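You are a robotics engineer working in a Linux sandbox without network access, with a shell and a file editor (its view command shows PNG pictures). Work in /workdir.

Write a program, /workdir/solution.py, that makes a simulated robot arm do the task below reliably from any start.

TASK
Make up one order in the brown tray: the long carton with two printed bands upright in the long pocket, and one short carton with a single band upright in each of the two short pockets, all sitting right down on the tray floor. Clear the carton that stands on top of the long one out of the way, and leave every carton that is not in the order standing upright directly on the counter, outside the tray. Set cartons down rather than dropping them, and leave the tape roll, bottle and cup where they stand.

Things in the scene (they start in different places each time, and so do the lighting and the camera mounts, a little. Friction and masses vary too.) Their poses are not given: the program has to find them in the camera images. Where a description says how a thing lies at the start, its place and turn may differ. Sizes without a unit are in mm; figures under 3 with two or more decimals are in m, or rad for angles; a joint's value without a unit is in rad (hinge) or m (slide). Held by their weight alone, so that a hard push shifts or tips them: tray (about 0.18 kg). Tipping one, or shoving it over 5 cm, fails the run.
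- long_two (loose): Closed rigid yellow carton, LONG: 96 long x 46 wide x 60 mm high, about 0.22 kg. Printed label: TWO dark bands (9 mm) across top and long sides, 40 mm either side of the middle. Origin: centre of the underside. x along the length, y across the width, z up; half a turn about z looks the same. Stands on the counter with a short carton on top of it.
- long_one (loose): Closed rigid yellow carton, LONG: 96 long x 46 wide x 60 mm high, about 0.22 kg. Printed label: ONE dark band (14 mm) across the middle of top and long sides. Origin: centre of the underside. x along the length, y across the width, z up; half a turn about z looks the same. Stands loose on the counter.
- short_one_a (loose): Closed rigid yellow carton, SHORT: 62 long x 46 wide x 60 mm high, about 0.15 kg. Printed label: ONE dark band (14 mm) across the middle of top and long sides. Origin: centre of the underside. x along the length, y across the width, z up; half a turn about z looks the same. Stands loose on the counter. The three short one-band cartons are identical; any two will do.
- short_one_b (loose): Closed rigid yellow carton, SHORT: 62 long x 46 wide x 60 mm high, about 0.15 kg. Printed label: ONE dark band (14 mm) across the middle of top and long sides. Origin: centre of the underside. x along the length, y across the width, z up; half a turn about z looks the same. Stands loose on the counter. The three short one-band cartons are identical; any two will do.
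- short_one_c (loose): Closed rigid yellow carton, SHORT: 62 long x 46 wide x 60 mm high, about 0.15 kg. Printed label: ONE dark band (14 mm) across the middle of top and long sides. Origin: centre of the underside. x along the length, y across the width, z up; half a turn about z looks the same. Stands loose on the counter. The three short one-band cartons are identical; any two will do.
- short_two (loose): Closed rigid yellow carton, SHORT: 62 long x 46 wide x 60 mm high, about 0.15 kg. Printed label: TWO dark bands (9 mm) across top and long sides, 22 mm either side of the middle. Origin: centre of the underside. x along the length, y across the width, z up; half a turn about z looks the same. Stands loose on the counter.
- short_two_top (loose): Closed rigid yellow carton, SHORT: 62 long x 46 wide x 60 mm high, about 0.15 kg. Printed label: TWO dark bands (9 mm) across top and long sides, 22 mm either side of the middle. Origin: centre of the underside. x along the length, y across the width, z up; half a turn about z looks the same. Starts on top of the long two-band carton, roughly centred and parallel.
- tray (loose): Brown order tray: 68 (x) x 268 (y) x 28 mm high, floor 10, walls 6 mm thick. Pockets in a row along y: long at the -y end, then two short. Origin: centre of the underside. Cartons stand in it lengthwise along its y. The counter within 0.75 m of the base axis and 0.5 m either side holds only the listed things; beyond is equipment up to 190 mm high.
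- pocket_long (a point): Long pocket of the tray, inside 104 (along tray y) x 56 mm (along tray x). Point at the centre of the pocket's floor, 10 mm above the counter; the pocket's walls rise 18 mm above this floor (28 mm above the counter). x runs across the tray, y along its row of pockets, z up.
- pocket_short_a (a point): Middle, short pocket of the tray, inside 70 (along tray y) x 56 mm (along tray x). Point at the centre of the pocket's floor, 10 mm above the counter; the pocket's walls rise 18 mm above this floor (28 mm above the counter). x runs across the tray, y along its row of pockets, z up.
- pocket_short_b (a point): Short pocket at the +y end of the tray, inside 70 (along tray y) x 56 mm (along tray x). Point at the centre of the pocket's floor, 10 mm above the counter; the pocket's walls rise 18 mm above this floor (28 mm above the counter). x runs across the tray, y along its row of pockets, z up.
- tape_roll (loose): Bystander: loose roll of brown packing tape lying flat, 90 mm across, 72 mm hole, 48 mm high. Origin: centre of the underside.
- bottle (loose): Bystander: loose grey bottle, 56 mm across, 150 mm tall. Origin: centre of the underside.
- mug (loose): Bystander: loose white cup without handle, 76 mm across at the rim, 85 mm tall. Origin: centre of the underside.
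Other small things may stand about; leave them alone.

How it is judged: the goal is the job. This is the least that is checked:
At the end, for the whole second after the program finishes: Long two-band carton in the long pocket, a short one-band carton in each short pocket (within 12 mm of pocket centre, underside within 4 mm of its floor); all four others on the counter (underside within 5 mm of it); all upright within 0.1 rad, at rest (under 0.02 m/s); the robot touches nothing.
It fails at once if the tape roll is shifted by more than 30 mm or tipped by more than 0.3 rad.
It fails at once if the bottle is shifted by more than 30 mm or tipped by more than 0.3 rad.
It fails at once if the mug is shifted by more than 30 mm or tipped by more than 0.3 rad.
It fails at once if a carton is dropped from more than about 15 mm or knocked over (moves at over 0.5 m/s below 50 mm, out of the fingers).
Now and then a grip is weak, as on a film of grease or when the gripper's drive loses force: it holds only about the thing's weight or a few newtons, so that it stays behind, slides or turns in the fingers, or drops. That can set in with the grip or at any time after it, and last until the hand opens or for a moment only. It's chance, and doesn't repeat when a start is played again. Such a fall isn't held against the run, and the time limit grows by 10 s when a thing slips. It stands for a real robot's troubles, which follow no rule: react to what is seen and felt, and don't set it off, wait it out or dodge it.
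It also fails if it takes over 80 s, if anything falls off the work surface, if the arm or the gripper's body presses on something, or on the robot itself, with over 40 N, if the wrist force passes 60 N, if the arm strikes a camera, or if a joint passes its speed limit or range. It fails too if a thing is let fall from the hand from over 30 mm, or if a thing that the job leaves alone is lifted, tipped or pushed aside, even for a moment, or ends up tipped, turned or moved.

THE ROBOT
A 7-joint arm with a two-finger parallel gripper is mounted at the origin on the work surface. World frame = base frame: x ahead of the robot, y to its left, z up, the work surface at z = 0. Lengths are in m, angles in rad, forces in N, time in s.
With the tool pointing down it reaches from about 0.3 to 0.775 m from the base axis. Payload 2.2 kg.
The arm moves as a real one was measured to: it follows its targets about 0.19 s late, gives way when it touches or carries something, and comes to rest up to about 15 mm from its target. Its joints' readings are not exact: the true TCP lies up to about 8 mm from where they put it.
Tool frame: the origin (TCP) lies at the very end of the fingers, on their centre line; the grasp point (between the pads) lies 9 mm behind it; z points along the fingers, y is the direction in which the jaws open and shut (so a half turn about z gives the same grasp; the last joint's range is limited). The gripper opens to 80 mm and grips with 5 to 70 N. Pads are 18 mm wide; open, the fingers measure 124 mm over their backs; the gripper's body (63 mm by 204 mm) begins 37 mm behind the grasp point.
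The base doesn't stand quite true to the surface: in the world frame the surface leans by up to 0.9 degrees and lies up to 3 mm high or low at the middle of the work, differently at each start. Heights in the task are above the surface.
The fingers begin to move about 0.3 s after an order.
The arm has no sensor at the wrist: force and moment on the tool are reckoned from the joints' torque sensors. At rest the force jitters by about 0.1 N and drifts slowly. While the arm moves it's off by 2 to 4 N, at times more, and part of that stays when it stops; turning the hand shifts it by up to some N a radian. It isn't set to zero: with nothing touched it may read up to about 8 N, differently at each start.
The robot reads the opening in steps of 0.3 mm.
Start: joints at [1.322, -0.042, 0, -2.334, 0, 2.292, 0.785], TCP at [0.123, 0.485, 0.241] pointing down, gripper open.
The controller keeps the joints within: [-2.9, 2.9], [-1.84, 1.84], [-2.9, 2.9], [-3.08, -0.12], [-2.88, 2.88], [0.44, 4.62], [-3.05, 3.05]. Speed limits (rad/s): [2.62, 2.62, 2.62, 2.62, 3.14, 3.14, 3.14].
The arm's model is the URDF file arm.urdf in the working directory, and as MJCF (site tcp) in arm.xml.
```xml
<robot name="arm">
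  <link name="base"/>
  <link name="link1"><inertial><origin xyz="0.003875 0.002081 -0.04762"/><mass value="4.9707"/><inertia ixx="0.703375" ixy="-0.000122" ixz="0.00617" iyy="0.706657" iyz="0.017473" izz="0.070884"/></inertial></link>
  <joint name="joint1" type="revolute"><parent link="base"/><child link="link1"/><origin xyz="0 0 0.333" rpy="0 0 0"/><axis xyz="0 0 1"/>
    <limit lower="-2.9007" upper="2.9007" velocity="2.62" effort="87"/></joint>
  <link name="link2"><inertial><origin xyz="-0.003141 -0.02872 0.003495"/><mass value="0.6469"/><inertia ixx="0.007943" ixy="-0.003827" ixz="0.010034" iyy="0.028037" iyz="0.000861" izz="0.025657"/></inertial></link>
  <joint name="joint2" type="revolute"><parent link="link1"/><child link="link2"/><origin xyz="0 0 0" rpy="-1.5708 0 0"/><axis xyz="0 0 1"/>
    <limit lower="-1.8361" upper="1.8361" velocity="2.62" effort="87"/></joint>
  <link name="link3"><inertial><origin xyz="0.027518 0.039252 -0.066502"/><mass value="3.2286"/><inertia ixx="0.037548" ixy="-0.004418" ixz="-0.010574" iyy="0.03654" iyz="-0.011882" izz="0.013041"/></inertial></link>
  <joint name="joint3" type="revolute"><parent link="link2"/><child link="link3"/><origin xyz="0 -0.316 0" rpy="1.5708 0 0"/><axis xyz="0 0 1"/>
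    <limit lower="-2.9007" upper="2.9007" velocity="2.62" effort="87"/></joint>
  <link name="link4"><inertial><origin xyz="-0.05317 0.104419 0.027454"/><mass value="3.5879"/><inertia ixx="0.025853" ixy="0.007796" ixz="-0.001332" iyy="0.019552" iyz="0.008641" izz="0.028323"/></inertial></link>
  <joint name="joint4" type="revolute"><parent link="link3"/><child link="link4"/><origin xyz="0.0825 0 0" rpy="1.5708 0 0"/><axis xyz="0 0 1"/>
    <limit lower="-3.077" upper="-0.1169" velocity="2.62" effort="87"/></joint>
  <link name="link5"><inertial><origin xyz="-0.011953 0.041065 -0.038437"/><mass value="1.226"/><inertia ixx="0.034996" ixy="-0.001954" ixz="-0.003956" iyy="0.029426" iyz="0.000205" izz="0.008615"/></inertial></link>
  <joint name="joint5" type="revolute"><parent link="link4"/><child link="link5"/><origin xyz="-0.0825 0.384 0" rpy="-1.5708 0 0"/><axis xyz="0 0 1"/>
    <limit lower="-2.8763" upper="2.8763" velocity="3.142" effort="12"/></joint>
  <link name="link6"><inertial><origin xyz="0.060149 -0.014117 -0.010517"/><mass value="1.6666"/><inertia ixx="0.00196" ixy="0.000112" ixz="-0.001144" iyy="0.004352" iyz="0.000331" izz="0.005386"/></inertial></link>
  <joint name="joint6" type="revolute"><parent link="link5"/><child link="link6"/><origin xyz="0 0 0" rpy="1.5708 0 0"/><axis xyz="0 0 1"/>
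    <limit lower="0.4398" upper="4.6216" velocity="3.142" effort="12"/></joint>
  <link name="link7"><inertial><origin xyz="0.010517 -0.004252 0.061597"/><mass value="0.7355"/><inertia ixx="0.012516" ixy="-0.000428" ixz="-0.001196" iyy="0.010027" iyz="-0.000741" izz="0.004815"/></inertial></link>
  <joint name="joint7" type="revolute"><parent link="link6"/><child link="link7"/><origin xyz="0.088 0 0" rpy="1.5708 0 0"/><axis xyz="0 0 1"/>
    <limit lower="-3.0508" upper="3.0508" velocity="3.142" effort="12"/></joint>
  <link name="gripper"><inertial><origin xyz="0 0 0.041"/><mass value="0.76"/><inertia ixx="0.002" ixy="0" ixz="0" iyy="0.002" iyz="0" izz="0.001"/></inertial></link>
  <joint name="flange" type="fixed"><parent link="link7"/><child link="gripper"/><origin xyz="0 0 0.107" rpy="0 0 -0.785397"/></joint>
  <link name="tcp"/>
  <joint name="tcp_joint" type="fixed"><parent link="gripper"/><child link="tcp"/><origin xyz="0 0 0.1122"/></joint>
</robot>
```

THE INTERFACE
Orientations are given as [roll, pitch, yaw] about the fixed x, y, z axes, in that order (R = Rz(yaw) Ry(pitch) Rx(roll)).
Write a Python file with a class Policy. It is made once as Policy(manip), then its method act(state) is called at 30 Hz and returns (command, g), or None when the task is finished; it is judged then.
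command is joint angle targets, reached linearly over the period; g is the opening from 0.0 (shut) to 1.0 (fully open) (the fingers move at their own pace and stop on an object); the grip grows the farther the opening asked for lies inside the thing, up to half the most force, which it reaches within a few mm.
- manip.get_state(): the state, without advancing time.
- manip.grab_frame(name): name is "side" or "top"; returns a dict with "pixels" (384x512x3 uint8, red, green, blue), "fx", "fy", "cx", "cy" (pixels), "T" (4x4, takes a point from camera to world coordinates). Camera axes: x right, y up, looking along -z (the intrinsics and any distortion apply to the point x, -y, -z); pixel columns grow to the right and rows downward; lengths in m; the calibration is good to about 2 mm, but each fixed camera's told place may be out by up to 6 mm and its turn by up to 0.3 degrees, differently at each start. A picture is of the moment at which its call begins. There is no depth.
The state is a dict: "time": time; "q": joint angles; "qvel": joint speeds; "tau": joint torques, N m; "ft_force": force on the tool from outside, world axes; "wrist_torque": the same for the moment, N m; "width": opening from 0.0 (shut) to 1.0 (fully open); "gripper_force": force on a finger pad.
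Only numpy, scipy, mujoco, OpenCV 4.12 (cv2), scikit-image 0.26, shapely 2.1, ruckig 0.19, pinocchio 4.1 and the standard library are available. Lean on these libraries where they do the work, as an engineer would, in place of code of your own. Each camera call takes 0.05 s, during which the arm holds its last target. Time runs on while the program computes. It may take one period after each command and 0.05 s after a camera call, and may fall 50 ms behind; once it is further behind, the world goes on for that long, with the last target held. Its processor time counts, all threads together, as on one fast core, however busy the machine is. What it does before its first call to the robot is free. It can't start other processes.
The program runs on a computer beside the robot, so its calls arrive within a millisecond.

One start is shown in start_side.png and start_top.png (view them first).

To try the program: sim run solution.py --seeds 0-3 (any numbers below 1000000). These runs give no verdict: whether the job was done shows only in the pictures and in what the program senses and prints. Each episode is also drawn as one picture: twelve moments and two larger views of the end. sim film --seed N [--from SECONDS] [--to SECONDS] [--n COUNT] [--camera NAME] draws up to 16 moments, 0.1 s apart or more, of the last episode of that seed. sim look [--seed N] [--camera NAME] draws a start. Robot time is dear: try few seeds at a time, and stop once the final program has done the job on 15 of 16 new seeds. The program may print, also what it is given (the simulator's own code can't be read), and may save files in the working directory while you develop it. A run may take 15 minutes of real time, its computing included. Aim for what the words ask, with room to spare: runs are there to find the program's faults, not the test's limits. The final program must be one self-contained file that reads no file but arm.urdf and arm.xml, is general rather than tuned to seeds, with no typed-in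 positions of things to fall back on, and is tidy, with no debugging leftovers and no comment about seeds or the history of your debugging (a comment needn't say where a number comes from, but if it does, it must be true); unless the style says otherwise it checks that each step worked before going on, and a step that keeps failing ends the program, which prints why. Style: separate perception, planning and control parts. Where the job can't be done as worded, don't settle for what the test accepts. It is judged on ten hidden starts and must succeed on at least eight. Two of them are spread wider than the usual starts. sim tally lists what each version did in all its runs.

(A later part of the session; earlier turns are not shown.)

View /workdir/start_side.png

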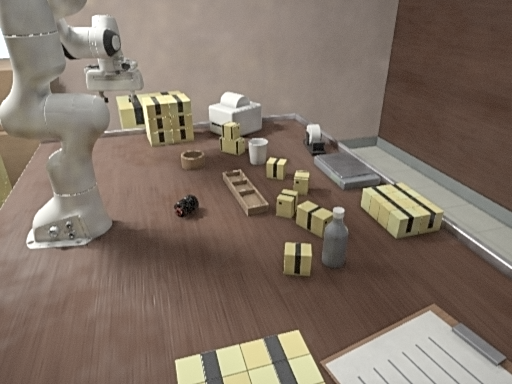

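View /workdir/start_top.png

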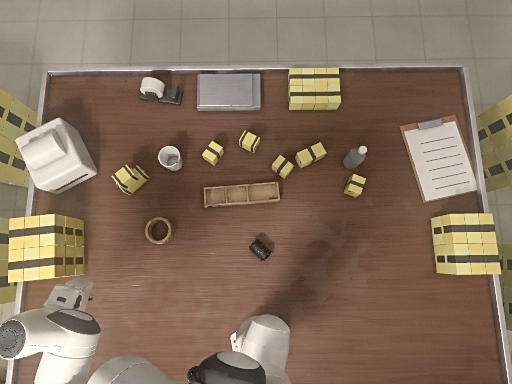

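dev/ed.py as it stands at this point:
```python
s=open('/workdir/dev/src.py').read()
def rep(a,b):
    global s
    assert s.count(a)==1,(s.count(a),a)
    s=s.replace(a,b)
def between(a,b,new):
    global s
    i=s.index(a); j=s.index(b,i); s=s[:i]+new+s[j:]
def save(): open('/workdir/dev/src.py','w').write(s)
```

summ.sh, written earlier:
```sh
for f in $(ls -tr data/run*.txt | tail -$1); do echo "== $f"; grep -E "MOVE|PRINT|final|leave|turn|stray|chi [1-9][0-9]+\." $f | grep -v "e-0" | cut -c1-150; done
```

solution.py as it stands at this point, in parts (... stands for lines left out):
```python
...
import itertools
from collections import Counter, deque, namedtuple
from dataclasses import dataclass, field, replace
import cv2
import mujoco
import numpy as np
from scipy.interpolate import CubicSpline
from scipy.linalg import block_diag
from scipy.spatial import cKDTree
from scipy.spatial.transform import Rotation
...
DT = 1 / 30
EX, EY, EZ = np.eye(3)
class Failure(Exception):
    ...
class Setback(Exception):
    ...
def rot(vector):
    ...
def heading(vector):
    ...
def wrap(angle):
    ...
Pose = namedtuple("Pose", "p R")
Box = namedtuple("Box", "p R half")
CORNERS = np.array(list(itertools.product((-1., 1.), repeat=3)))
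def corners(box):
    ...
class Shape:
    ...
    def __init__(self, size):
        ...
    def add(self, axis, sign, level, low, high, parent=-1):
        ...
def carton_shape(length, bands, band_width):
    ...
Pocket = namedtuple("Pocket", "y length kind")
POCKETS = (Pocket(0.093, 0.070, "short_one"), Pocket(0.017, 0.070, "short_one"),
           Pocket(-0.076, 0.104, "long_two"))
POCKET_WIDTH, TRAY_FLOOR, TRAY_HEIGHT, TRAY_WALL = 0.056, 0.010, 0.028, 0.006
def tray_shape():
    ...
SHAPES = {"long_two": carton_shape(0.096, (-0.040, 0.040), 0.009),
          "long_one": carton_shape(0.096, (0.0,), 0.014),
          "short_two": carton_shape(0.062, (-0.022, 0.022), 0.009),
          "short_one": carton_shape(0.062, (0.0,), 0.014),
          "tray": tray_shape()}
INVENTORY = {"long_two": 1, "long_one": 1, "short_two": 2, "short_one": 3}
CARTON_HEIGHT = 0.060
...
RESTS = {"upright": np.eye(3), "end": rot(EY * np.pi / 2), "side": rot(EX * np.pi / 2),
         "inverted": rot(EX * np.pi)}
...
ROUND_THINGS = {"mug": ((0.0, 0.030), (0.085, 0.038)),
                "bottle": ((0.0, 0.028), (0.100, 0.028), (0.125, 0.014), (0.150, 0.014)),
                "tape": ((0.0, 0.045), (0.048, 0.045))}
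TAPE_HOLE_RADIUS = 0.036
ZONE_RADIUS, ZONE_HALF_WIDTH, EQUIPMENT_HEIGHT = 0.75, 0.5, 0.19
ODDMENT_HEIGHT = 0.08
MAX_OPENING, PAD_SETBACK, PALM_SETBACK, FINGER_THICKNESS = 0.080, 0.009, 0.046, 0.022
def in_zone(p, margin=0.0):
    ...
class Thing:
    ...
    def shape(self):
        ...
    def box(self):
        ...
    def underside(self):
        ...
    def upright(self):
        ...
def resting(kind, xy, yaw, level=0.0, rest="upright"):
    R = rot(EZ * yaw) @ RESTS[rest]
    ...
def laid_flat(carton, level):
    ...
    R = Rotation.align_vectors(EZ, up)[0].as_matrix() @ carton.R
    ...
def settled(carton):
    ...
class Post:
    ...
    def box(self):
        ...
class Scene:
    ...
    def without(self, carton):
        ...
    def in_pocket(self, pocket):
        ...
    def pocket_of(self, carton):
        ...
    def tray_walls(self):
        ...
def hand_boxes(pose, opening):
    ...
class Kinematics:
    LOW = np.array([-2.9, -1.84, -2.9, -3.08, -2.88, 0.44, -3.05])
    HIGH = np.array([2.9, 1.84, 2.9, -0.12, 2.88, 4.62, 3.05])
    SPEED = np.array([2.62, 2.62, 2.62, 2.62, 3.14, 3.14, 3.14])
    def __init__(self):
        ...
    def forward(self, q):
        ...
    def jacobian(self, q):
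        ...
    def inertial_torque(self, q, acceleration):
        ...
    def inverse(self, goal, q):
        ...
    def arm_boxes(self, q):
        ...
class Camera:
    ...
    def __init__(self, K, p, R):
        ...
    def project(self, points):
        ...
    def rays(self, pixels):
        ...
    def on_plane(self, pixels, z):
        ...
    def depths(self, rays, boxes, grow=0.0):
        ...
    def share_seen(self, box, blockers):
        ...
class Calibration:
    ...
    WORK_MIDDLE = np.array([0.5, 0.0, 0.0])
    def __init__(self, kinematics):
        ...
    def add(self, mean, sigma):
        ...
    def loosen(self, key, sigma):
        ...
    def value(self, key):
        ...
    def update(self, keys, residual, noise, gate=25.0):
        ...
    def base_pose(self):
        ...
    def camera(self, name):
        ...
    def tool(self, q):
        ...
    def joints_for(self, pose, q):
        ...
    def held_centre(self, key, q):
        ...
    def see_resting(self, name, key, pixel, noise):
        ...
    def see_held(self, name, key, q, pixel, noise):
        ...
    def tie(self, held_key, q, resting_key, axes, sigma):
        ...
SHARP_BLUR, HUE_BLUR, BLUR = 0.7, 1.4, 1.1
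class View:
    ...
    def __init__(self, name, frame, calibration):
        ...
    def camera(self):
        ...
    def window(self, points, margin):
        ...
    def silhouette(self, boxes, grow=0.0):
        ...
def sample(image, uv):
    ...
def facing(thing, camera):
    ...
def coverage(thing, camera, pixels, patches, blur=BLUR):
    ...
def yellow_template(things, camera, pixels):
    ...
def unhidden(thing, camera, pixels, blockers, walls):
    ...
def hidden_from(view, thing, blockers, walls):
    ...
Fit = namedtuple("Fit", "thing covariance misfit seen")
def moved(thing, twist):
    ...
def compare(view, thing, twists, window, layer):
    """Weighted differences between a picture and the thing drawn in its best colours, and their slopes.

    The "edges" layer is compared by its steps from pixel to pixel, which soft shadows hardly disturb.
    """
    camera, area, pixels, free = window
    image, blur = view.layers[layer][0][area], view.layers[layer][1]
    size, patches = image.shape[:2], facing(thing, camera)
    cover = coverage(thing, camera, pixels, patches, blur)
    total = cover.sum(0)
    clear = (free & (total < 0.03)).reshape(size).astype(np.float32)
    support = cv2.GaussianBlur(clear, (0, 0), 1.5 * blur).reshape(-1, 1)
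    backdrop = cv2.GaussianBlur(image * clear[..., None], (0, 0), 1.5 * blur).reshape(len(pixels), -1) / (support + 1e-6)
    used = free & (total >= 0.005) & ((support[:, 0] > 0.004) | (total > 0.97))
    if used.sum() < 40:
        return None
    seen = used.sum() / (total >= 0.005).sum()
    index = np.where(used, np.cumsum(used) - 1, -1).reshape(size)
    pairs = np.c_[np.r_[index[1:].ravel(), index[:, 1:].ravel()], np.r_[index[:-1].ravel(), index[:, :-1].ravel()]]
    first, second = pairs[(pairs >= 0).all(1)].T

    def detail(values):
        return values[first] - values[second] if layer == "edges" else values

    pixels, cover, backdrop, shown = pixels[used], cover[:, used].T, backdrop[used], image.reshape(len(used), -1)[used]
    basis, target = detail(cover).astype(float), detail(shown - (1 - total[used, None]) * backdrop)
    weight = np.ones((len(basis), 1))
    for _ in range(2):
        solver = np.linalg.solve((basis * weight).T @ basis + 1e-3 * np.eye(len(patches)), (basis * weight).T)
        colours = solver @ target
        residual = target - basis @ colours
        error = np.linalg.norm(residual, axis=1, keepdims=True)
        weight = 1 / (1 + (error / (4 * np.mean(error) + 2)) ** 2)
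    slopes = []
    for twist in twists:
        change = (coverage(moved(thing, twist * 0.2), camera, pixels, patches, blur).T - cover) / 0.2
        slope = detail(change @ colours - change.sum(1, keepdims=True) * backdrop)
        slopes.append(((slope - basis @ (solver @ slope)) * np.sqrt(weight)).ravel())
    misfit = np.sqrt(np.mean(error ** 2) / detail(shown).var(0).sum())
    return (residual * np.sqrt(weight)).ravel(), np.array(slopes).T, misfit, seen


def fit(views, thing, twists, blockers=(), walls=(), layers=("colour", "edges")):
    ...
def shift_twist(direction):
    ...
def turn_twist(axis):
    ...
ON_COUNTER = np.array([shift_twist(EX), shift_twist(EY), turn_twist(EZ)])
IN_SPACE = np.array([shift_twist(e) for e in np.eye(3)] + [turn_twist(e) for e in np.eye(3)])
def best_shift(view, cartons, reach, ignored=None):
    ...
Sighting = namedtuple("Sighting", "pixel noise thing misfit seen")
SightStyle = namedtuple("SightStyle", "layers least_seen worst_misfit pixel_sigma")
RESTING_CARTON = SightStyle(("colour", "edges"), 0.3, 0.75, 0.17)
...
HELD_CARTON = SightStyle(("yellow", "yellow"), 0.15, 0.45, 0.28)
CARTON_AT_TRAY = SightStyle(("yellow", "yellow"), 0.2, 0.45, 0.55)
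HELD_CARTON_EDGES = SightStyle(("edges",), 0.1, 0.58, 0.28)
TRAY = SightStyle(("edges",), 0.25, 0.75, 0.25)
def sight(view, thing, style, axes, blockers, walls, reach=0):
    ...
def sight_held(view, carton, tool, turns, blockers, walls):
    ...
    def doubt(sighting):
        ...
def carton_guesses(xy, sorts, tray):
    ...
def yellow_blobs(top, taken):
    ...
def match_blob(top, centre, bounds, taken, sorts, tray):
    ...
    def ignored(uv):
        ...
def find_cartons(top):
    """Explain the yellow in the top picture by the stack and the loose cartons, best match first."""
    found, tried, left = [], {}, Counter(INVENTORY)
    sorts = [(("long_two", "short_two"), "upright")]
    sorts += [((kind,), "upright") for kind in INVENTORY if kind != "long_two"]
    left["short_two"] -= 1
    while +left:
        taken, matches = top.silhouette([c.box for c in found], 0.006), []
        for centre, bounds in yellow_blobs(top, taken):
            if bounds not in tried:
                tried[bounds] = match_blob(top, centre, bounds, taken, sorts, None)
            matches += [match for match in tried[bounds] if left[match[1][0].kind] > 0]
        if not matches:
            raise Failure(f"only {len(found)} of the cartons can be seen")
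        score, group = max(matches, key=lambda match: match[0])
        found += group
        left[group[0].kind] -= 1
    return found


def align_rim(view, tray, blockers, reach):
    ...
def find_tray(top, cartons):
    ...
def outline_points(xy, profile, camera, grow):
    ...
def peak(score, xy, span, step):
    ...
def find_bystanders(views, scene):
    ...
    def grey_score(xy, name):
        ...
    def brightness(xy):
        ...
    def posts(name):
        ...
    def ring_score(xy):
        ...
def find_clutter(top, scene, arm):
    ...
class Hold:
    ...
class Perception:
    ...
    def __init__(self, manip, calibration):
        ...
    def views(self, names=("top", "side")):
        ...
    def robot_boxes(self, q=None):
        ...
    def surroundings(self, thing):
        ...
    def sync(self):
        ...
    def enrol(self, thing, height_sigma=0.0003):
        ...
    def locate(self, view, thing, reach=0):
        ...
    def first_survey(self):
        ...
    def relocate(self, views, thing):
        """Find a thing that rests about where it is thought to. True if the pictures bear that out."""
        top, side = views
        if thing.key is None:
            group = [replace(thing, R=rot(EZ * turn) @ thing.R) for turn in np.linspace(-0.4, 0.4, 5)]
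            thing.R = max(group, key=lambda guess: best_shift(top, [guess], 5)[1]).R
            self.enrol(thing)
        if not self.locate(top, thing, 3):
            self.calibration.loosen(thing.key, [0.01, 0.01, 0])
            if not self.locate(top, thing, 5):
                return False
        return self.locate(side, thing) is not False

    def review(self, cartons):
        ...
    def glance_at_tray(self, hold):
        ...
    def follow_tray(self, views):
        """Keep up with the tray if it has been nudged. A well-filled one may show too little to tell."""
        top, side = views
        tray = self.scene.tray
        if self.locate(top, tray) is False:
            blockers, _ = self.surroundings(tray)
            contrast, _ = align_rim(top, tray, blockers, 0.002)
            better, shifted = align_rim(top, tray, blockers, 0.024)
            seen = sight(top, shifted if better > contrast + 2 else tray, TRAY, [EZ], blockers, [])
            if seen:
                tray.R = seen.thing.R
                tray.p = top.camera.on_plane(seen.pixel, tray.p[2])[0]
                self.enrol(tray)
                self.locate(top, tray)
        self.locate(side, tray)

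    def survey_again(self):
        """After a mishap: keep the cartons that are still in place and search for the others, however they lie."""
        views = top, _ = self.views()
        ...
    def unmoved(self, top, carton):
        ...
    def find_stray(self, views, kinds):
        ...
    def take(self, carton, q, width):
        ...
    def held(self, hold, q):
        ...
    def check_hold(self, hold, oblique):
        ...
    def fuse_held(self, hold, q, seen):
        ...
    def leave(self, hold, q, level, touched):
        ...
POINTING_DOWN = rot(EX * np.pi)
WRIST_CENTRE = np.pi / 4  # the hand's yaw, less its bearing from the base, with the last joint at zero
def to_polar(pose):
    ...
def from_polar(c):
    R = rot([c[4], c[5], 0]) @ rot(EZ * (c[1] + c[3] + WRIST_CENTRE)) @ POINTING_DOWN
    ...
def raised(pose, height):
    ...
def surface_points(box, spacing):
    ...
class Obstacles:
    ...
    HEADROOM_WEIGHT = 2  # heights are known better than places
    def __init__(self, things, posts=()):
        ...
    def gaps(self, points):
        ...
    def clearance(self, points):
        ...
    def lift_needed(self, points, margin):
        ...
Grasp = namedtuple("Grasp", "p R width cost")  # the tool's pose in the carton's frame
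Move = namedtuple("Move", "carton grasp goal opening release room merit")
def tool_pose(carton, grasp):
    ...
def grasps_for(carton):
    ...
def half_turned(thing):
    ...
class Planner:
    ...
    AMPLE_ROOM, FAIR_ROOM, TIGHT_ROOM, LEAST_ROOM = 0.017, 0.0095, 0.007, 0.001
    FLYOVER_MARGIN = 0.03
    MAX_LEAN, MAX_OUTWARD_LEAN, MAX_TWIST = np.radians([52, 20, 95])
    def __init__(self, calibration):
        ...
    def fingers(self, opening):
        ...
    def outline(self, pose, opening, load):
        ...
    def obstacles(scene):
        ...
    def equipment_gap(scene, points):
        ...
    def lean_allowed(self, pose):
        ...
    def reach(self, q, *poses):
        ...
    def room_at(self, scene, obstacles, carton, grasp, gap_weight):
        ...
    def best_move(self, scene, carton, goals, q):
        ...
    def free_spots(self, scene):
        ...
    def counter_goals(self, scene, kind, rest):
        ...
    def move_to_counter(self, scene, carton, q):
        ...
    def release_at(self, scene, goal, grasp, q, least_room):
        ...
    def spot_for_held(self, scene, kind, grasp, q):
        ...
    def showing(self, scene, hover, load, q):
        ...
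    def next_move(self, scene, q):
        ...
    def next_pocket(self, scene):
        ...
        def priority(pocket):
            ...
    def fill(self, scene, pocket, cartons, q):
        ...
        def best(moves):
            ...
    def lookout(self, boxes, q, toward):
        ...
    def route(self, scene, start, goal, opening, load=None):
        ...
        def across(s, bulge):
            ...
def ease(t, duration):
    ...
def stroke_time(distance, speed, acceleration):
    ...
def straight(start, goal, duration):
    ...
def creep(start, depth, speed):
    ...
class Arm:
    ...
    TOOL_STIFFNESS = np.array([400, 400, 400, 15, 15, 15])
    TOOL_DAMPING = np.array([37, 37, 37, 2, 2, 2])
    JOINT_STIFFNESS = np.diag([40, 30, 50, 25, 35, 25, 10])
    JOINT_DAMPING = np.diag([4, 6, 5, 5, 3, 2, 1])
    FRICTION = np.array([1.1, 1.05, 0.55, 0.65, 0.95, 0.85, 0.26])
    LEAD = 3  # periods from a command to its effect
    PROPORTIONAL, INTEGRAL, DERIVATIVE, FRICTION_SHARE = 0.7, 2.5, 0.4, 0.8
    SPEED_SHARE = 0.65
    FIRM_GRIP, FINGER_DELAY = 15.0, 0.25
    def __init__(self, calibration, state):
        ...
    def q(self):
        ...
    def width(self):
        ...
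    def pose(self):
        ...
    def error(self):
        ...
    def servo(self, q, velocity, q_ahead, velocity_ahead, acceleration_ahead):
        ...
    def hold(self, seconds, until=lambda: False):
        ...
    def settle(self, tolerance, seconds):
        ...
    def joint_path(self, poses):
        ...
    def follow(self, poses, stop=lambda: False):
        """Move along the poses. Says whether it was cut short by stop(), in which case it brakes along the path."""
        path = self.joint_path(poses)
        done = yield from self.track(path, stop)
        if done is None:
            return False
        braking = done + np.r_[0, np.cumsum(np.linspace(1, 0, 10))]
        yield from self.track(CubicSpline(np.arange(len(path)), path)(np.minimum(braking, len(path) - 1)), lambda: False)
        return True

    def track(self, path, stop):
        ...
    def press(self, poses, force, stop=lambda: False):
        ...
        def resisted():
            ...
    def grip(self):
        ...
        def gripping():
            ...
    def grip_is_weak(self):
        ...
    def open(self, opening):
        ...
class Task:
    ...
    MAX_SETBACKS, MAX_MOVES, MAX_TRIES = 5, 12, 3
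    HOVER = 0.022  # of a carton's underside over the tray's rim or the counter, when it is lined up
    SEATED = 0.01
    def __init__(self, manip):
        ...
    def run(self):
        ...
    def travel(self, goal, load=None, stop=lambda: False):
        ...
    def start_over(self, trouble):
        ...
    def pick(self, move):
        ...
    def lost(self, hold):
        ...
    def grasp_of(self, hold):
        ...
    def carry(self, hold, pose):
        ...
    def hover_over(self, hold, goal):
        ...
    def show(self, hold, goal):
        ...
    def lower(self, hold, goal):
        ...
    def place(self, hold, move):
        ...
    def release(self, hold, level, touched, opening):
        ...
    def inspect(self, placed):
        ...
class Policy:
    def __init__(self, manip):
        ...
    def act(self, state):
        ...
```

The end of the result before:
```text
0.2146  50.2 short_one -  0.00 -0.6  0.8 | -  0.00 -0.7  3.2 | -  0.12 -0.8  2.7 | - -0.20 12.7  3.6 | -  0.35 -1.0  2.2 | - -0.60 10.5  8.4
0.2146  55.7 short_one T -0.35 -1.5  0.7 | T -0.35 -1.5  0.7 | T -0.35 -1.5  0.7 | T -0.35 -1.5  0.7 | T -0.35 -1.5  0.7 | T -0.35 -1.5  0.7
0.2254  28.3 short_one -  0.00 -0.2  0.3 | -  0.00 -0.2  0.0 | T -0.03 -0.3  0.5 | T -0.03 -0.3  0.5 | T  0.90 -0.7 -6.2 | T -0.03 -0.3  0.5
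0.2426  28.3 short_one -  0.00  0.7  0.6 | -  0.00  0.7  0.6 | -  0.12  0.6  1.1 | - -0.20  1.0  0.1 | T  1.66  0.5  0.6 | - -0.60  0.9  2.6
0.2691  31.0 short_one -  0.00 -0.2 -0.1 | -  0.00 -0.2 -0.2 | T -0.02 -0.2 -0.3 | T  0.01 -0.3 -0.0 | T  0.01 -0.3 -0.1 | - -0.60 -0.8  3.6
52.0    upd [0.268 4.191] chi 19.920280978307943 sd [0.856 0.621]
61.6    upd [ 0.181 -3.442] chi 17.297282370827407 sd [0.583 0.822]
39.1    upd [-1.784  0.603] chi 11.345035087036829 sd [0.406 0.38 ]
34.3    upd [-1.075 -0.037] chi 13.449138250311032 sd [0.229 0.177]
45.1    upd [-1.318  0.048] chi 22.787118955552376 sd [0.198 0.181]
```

```bash
cd /workdir && export OMP_NUM_THREADS=1; python - <<'E'
import sys; sys.path.insert(0,'dev')
from ed import *
rep('''        top, side = views
        tray = self.scene.tray
        if self.locate(top, tray) is False:''','''        top, side = views
        scene, tray = self.scene, self.scene.tray
        packed = {carton: scene.pocket_of(carton) for carton in scene.cartons}
        if self.locate(top, tray) is False:''')
rep('''                self.locate(top, tray)
        self.locate(side, tray)
''','''                self.locate(top, tray)
        self.locate(side, tray)
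        for carton, pocket in packed.items():
            if pocket and not scene.pocket_of(carton):
                carton.p, carton.key = scene.in_pocket(pocket).p, None
                self.relocate(views, carton)
''')
rep('''        score, group = max(matches, key=lambda match: match[0])
        DEBUG('  found', [c.kind for c in group], group[0].p, score)''','''        _, group = max(matches, key=lambda match: match[0])
        DEBUG('  found', [c.kind for c in group], group[0].p, _)''')
save()
E
python dev/build.py; awk 'length>120{print FILENAME": "FNR": "$0}' solution.py; python -m pyflakes solution.py 2>&1 | head -3; python - <<'E'
import ast,re,collections
src=open('solution.py').read(); t=ast.parse(src)
for f in ast.walk(t):
    if isinstance(f,ast.FunctionDef):
        st={n.id for n in ast.walk(f) if isinstance(n,ast.Name) and isinstance(n.ctx,ast.Store)}|{a.arg for a in f.args.args}
        ld={n.id for n in ast.walk(f) if isinstance(n,ast.Name) and isinstance(n.ctx,ast.Load)}
        u=st-ld-{'_','self'}
        if u: print(f.name,u)
w=collections.Counter(re.findall(r'[A-Za-z_]\w*',src))
names={n.name for n in ast.walk(t) if isinstance(n,(ast.FunctionDef,ast.ClassDef))}|{n.id for n in ast.walk(t) if isinstance(n,ast.Name)}|{n.attr for n in ast.walk(t) if isinstance(n,ast.Attribute) and isinstance(n.ctx,ast.Store)}|{a.asname or a.name for n in ast.walk(t) if isinstance(n,(ast.Import,ast.ImportFrom)) for a in n.names}
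print([n for n in names if w[n]==1])
E
grep -n "#" solution.py | grep -v "====" 
```

```text
solution.py: 531:     backdrop = cv2.GaussianBlur(image * clear[..., None], (0, 0), 1.5 * blur).reshape(len(pixels), -1) / (support + 1e-6)
solution.py: 1053:                 likeness = [best_shift(view, [carton], 0, hidden_from(view, carton, blockers, walls))[1] for view in views]
solution.py: 1168:         return np.hypot(np.maximum(a, 0), np.maximum(b, 0)) + np.minimum(np.maximum(a, b), 0) - radius, points[:, 2] - height
solution.py: 1197:         for slant, offset, inset in itertools.product(np.radians(np.arange(-45, 46, 15)), offsets, (0.018, 0.011, 0.005)):
solution.py: 1570:                   + damping @ (velocity_ahead + self.DERIVATIVE * drift) + self.FRICTION_SHARE * self.FRICTION * sliding)
solution.py: 1608:         yield from self.track(CubicSpline(np.arange(len(path)), path)(np.minimum(braking, len(path) - 1)), lambda: False)
solution.py: 1786:                 goal, release = self.planner.spot_for_held(self.scene, hold.kind, self.grasp_of(hold), self.arm.reference)
['Policy', 'act', 'StopIteration', 'map']
34:# Models
114:# The ways a carton can rest on a flat surface, those most easily turned upright first.
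118:# Outlines of the round bystanders as (height, radius).
324:# Calibration
411:# Perception
414:# Blur in pixels: of the brightness once lightly smoothed, of the picture's hues, and a middle way.
619:# The hand's shadow and the tray's bright rim spoil the brightness, so a carton near them is found by yellowness.
1117:# Planning
1121:WRIST_CENTRE = np.pi / 4  # the hand's yaw, less its bearing from the base, with the last joint at zero
1151:    HEADROOM_WEIGHT = 2  # heights are known better than places
1180:Grasp = namedtuple("Grasp", "p R width cost")  # the tool's pose in the carton's frame
1519:# Control
1534:    LEAD = 3  # periods from a command to its effect
1658:# Task
1665:    HOVER = 0.022  # of a carton's underside over the tray's rim or the counter, when it is lined up
```

```bash
cd /workdir && export OMP_NUM_THREADS=1; python - <<'E'
import sys; sys.path.insert(0,'dev')
from ed import *
rep('''    support = cv2.GaussianBlur(clear, (0, 0), 1.5 * blur).reshape(-1, 1)
    backdrop = cv2.GaussianBlur(image * clear[..., None], (0, 0), 1.5 * blur).reshape(len(pixels), -1) / (support + 1e-6)
''','''    support, backdrop = (cv2.GaussianBlur(values, (0, 0), 1.5 * blur).reshape(len(pixels), -1)
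                         for values in (clear, image * clear[..., None]))
    backdrop = backdrop / (support + 1e-6)
''')
rep('''hidden_from(view, carton, blockers, walls))[1] for view in views]''','''hidden_from(view, carton, blockers, walls))[1]
                            for view in views]''')
rep('''        return np.hypot(np.maximum(a, 0), np.maximum(b, 0)) + np.minimum(np.maximum(a, b), 0) - radius, points[:, 2] - height''','''        beside = np.hypot(np.maximum(a, 0), np.maximum(b, 0)) + np.minimum(np.maximum(a, b), 0) - radius
        return beside, points[:, 2] - height''')
rep('''        for slant, offset, inset in itertools.product(np.radians(np.arange(-45, 46, 15)), offsets, (0.018, 0.011, 0.005)):''','''        slants = np.radians(np.arange(-45, 46, 15))
        for slant, offset, inset in itertools.product(slants, offsets, (0.018, 0.011, 0.005)):''')
rep('''                  + damping @ (velocity_ahead + self.DERIVATIVE * drift) + self.FRICTION''','''                  + damping @ (velocity_ahead + self.DERIVATIVE * drift)
                  + self.FRICTION''')
rep('''        braking = done + np.r_[0, np.cumsum(np.linspace(1, 0, 10))]
        yield from self.track(CubicSpline(np.arange(len(path)), path)(np.minimum(braking, len(path) - 1)), lambda: False)''','''        braking = np.minimum(done + np.r_[0, np.cumsum(np.linspace(1, 0, 10))], len(path) - 1)
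        yield from self.track(CubicSpline(np.arange(len(path)), path)(braking), lambda: False)''')
rep('''                goal, release = self.planner.spot_for_held(self.scene, hold.kind, self.grasp_of(hold), self.arm.reference)''','''                goal, release = self.planner.spot_for_held(self.scene, hold.kind, self.grasp_of(hold),
                                                           self.arm.reference)''')
save()
E
python dev/build.py; awk 'length>120' solution.py; wc -l solution.py; sim run dev/dbg.py --seeds 90-92; sh dev/summ.sh 3
```

```text
1846 solution.py
seed 90: ran (47.32 s, 1.05 s of it while the program computed)
  peaks (forces smoothed over 0.04 s; joint_speed as a share of its limit): {'wrist_N': 9.97, 'joint_speed': 0.61}
  printed:
    45.8 The order is complete.
    data/run_0.2447
seed 91: ran (47.58 s, 1.14 s of it while the program computed)
  peaks (forces smoothed over 0.04 s; joint_speed as a share of its limit): {'wrist_N': 9.39, 'joint_speed': 0.61}
  printed:
    46.0 The order is complete.
    data/run_0.2657
seed 92: ran (47.24 s, 1.04 s of it while the program computed)
  peaks (forces smoothed over 0.04 s; joint_speed as a share of its limit): {'wrist_N': 10.86, 'joint_speed': 0.61}
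  printed:
    45.8 The order is complete.
    data/run_0.2246
seed 90 drawn, picture: /workdir/pics/film_28_90.png
seed 91 drawn, picture: /workdir/pics/film_28_91.png
seed 92 drawn, picture: /workdir/pics/film_28_92.png
3 run
== data/run_0.2447.txt
0.0 MOVE short_two [ 0.594 -0.16   0.09 ] -> [0.56 0.   0.03] room 0.0170 merit 0.0170 0.08 0.08 [0.    0.    0.003]
6.9   hold turn 0.0032198102095152433
9.2   leave: underside 0.0000
11.9 MOVE short_one [0.606 0.374 0.03 ] -> [0.454 0.208 0.04 ] room 0.0170 merit 0.0170 0.08 0.08 [0.    0.    0.003]
17.7   hold turn 0.019095706742179332
20.8   leave: underside 0.0000
23.2 MOVE short_one [0.575 0.122 0.03 ] -> [0.45  0.132 0.04 ] room 0.0170 merit 0.0150 0.08 0.08 [0.01  0.    0.003]
28.7   hold turn 0.018728262918858894
31.8   leave: underside -0.0007
34.2 MOVE long_two [ 0.601 -0.163  0.03 ] -> [0.446 0.04  0.04 ] room 0.0156 merit 0.0156 0.072 0.08 [0.    0.    0.003]
40.2   hold turn 0.025696852892734025
43.3   leave: underside 0.0004
45.8 PRINT The order is complete.
45.8 final short_one [ 3.489 -0.21   0.   ]
45.8 final short_one [ 3.121 -0.615  0.   ]
45.8 final long_two [ 2.74  -0.092  0.   ]
== data/run_0.2246.txt
0.0 MOVE short_two [ 0.548 -0.091  0.09 ] -> [ 0.54 -0.2   0.03] room 0.0170 merit 0.0170 0.08 0.08 [0.    0.    0.003]
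6.6   hold turn 0.012785571566126926
8.9   leave: underside 0.0013
11.7 MOVE short_one [0.58  0.018 0.03 ] -> [0.426 0.005 0.04 ] room 0.0170 merit 0.0170 0.08 0.08 [0.    0.    0.003]
16.9   hold turn 0.011627670788746781
19.9   leave: underside 0.0003
22.3 MOVE short_one [0.547 0.389 0.03 ] -> [ 0.419 -0.07   0.04 ] room 0.0170 merit 0.0170 0.08 0.08 [0.    0.    0.003]
28.7   hold turn 0.05575637757716339
31.9   leave: underside 0.0000
34.4 MOVE long_two [ 0.55  -0.097  0.03 ] -> [ 0.411 -0.163  0.04 ] room 0.0156 merit 0.0156 0.072 0.08 [0.    0.    0.003]
40.0   hold turn 0.01832309542838458
43.3   leave: underside 0.0012
45.8 PRINT The order is complete.
45.8 final short_one [ 2.555 -2.053  0.   ]
45.8 final short_one [ 2.141 -1.919  0.   ]
45.8 final long_two [ 2.167 -1.5    0.   ]
== data/run_0.2657.txt
0.0 MOVE short_two [ 0.598 -0.14   0.09 ] -> [0.4  0.14 0.03] room 0.0170 merit 0.0170 0.08 0.08 [0.    0.    0.003]
7.4   hold turn 0.018631853179517606
9.9   leave: underside -0.0006
12.3 MOVE short_one [0.43  0.384 0.03 ] -> [0.536 0.166 0.04 ] room 0.0123 merit 0.0123 0.08 0.06 [0.    0.    0.003]
17.6   hold turn 0.02812030206033333
20.7   leave: underside -0.0021
22.8 MOVE short_one [ 0.597 -0.318  0.03 ] -> [0.528 0.091 0.04 ] room 0.0158 merit 0.0158 0.08 0.06 [0.    0.    0.003]
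29.5   hold turn 0.13241514206896476
32.6   leave: underside -0.0003
34.8 MOVE long_two [ 0.6  -0.14  0.03] -> [ 0.519 -0.002  0.04 ] room 0.0170 merit 0.0170 0.08 0.08 [0.    0.    0.003]
40.2   hold turn 0.013878123929619091
43.6   leave: underside 0.0006
46.0 PRINT The order is complete.
46.0 final short_one [2.217 0.392 0.   ]
46.0 final short_one [ 1.449 -0.359  0.   ]
46.0 final long_two [1.98  0.881 0.   ]
```

```bash
cd /workdir && export OMP_NUM_THREADS=1; sed -n '/^11.9 MOVE/,/^34.2 MOVE/p' data/run_0.2447.txt | cut -c1-140; cat dev/trace.py; python dev/trace.py 0.2447 18.4 21.6 4
```

View /workdir/pics/film_28_90.png

```text
11.9 MOVE short_one [0.606 0.374 0.03 ] -> [0.454 0.208 0.04 ] room 0.0170 merit 0.0170 0.08 0.08 [0.    0.    0.003]
15.9    upd [-0.  0.] chi 8.099643872123372e-09 sd [0.001 0.001]
17.7   sight side short_one seen 0.37 misfit 0.13
17.7   sight side short_one seen 0.47 misfit 0.50
17.7   sight side short_one seen 0.37 misfit 0.13
17.7   sight side short_one seen 0.47 misfit 0.50
17.7   hold turn 0.019095706742179332
17.7    upd [0.099 0.272] chi 0.252105045321544 sd [0.289 0.303]
18.9   sight side short_one seen 0.47 misfit 0.14
18.9    upd [0.4   0.199] chi 0.39542195905771393 sd [0.562 0.567]
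18.9   correct [  0.36   -0.743 -40.155]
20.8   leave: underside 0.0000
20.8    upd [0. 0. 0.] chi 0.015960147463391413 sd [0.001 0.001 0.001]
23.2   sight top short_one seen 0.85 misfit 0.26
23.2    upd [-0.162  0.272] chi 0.48240856750516614 sd [0.173 0.174]
23.2   sight side short_one seen 0.53 misfit 0.19
23.2    upd [ 0.047 -0.025] chi 0.007996696332558926 sd [0.564 0.573]
23.2   sight top tray seen 0.80 misfit 0.51
23.2    upd [ 0.148 -0.199] chi 0.3578474156106893 sd [0.257 0.253]
23.2   sight side tray seen 0.82 misfit 0.46
23.2    upd [-0.306 -0.218] chi 1.299708364595606 sd [0.255 0.254]
23.2 MOVE short_one [0.575 0.122 0.03 ] -> [0.45  0.132 0.04 ] room 0.0170 merit 0.0150 0.08 0.08 [0.01  0.    0.003]
27.3    upd [0. 0.] chi 6.156088012237583e-06 sd [0.001 0.001]
28.7   sight side short_one seen 0.43 misfit 0.27
28.7   sight side short_one seen 0.54 misfit 0.56
28.7   sight side short_one seen 0.42 misfit 0.27
28.7   sight side short_one seen 0.54 misfit 0.54
28.7   hold turn 0.018728262918858894
28.7    upd [ 0.194 -0.362] chi 0.6775883295182614 sd [0.291 0.302]
30.0   sight side short_one seen 0.41 misfit 0.14
30.0    upd [0.242 0.156] chi 0.21530843574000585 sd [0.56  0.581]
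30.0   correct [  0.156   0.258 -40.201]
31.8   leave: underside -0.0007
31.8    upd [ 0.  0. -0.] chi 0.07170135585632509 sd [0.001 0.001 0.001]
34.2   sight top short_one seen 0.77 misfit 0.30
34.2    upd [-0.266  0.155] chi 0.704565524465675 sd [0.174 0.176]
34.2   sight side short_one seen 0.43 misfit 0.16
34.2    upd [-0.276 -0.717] chi 1.4995274564010315 sd [0.563 0.603]
34.2   sight top tray seen 0.61 misfit 0.46
34.2    upd [ 0.165 -0.383] chi 1.0349309395537003 sd [0.258 0.253]
34.2   sight side tray seen 0.67 misfit 0.51
34.2    upd [-0.48  -0.175] chi 2.273139177854272 sd [0.259 0.257]
34.2 MOVE long_two [ 0.601 -0.163  0.03 ] -> [0.446 0.04  0.04 ] room 0.0156 merit 0.0156 0.072 0.08 [0.    0.    0.003]
import sys; sys.path.insert(0,'dev')
from tp import *
np.set_printoptions(precision=1)
log,fr=pickle.load(open('data/run_%s.pkl'%sys.argv[1],'rb')); c=Calibration(Kinematics()); a,b,k=float(sys.argv[2]),float(sys.argv[3]),int(sys.argv[4])
for st,ref,cmd,o,m in log[::k]:
    if a<=st['time']<=b:
        c.mean[:22]=m; p=c.tool(st['q']); r=c.tool(ref)
        print('%.2f'%st['time'],p.p*1e3,'err',(p.p-r.p)*1e3,'rot',Rotation.from_matrix(p.R@r.R.T).as_rotvec()*1e3,'F',st['ft_force'],'M',st['wrist_torque']*100,'w %.1f/%.0f gf %.1f'%(st['width']*80,o*1e3,st['gripper_force']))
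18.48 [452.7 208.1  91.9] err [-1.  -0.2  1.1] rot [-0.6  0.3 -3. ] F [ 0.6  0.3 -3.6] M [-39.2 -13.8  -9. ] w 45.5/0 gf 35.0
18.61 [452.8 208.2  91.9] err [-0.9 -0.2  1.1] rot [-0.6  0.2  3. ] F [ 0.9 -0.7 -4.1] M [-49.4 -22.7  -8.3] w 45.5/0 gf 35.0
18.74 [453.1 208.2  88.6] err [-0.6 -0.1  0.9] rot [ 0.4 -0.3  4.8] F [ 1.2 -0.3 -1.8] M [-18.8 -10.7 -17.7] w 45.5/0 gf 35.0
18.88 [453.3 207.9  82.8] err [-0.4 -0.5  0.6] rot [ 0.3 -0.4  4.1] F [ 1.   0.3 -3.2] M [-23.  -11.4 -19.9] w 45.5/0 gf 35.0
19.06 [453.6 208.5  82.7] err [ 0.1 -0.2  0.8] rot [ 0.4 -0.8  3.7] F [ 0.9  0.4 -2.1] M [-21.1 -12.7 -21. ] w 45.5/0 gf 35.0
19.19 [453.6 208.3  78.7] err [-0.1  0.   1.5] rot [ 0.8 -1.1  3.2] F [ 1.7 -0.3 -3.5] M [-38.1 -19.7 -23.4] w 45.5/0 gf 35.0
19.32 [453.1 207.6  74.3] err [-0.8 -0.4 -0. ] rot [-0.1  0.3  2.8] F [ 0.8 -0.6 -4.1] M [-39.3  -8.6 -21.1] w 45.5/0 gf 35.0
19.46 [454.1 207.9  74.3] err [ 0.2 -0.1 -0.1] rot [ 0.2 -0.6  2.5] F [ 1.2 -0.5 -4. ] M [-47.2 -24.4 -16.2] w 45.5/0 gf 35.0
19.59 [454.4 208.1  74.5] err [0.5 0.1 0.3] rot [ 0.5 -1.2  2.5] F [ 1.3 -0.3 -3.9] M [-46.1 -25.  -16. ] w 45.5/0 gf 35.0
19.73 [454.  208.   72.1] err [ 0.1 -0.   0.5] rot [ 0.4 -0.5  2. ] F [ 1.2 -0.2 -3.5] M [-42.2 -21.2 -20.5] w 45.5/0 gf 35.0
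19.86 [453.4 207.7  66.2] err [-0.5 -0.3 -0.1] rot [0.  0.3 1.9] F [ 1.3  0.1 -2.8] M [-21.9 -10.9 -26.9] w 45.5/0 gf 35.0
19.99 [453.6 207.8  60.5] err [-0.3 -0.3 -0.5] rot [-0.3  0.6  1.5] F [ 1.3  0.2 -2.7] M [-21.7 -10.9 -23.6] w 45.5/0 gf 35.0
20.12 [453.9 208.   55.4] err [ 0.  -0.1 -0.2] rot [0.1 0.2 0.9] F [ 1.8 -0.1 -2.2] M [-17.7  -9.3 -28. ] w 45.5/0 gf 35.0
20.26 [453.7 207.9  50.3] err [-0.2 -0.1 -0.1] rot [0.  0.2 0.9] F [ 1.5  0.5 -2.1] M [ -9.9  -6.6 -35.1] w 45.5/0 gf 35.0
20.39 [453.9 208.   45. ] err [-0.1 -0.1  0. ] rot [ 0.1  0.3 -0.2] F [ 1.7 -0.8 -2.6] M [-23.2 -11.4 -23.4] w 45.5/0 gf 35.0
20.52 [455.  208.6  42.1] err [1.1 0.5 2.4] rot [ 1.4 -2.7 -0.1] F [ 0.4 -0.8  0.1] M [-53.9  -0.  -11.6] w 45.5/0 gf 35.0
20.66 [455.6 208.8  42.1] err [1.7 0.8 0.1] rot [ 2.3 -4.  -1.1] F [-0.2 -1.9  2.2] M [-79.5  17.5  -1.7] w 45.5/80 gf 35.0
20.79 [455.8 208.9  42.4] err [1.9 0.9 0.4] rot [ 2.6 -4.6 -1.1] F [ 0.8 -1.1 -3.6] M [-42.9 -18.3  -0.6] w 45.5/80 gf 35.0
20.93 [455.8 208.9  42.5] err [1.9 0.9 0.4] rot [ 2.6 -4.6 -1.1] F [ 0.5 -1.4 -2. ] M [-43.6 -15.2   0.7] w 49.0/80 gf 0.0
21.06 [455.8 208.9  42.5] err [1.9 0.9 0.4] rot [ 2.6 -4.6 -1.1] F [ 0.7 -1.5 -2.2] M [-44.2 -17.6  -0.2] w 61.0/80 gf 0.0
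21.19 [455.7 208.9  42.4] err [1.8 0.8 0.4] rot [ 2.3 -4.1 -1.1] F [ 0.7 -1.6 -2.3] M [-45.4 -18.3   2.1] w 74.5/80 gf 0.0
21.32 [455.6 208.8  42.7] err [ 1.7  0.8 -0.4] rot [ 2.1 -3.6 -1.1] F [ 1.  -1.2 -3.6] M [-42.6 -18.7  -5. ] w 79.7/80 gf 0.0
21.46 [455.7 208.9  55.6] err [ 1.7  0.9 -2.3] rot [ 2.2 -3.4 -1.1] F [ 0.9 -1.6 -3.7] M [-54.8 -22.6  -5.4] w 80.0/80 gf 0.0
21.59 [456.  208.9  76.7] err [ 2.1  0.8 -0.8] rot [ 2.2 -3.  -1.6] F [ 1.7  0.1 -1.8] M [-60.  -32.3 -32.4] w 80.0/80 gf 0.0
```

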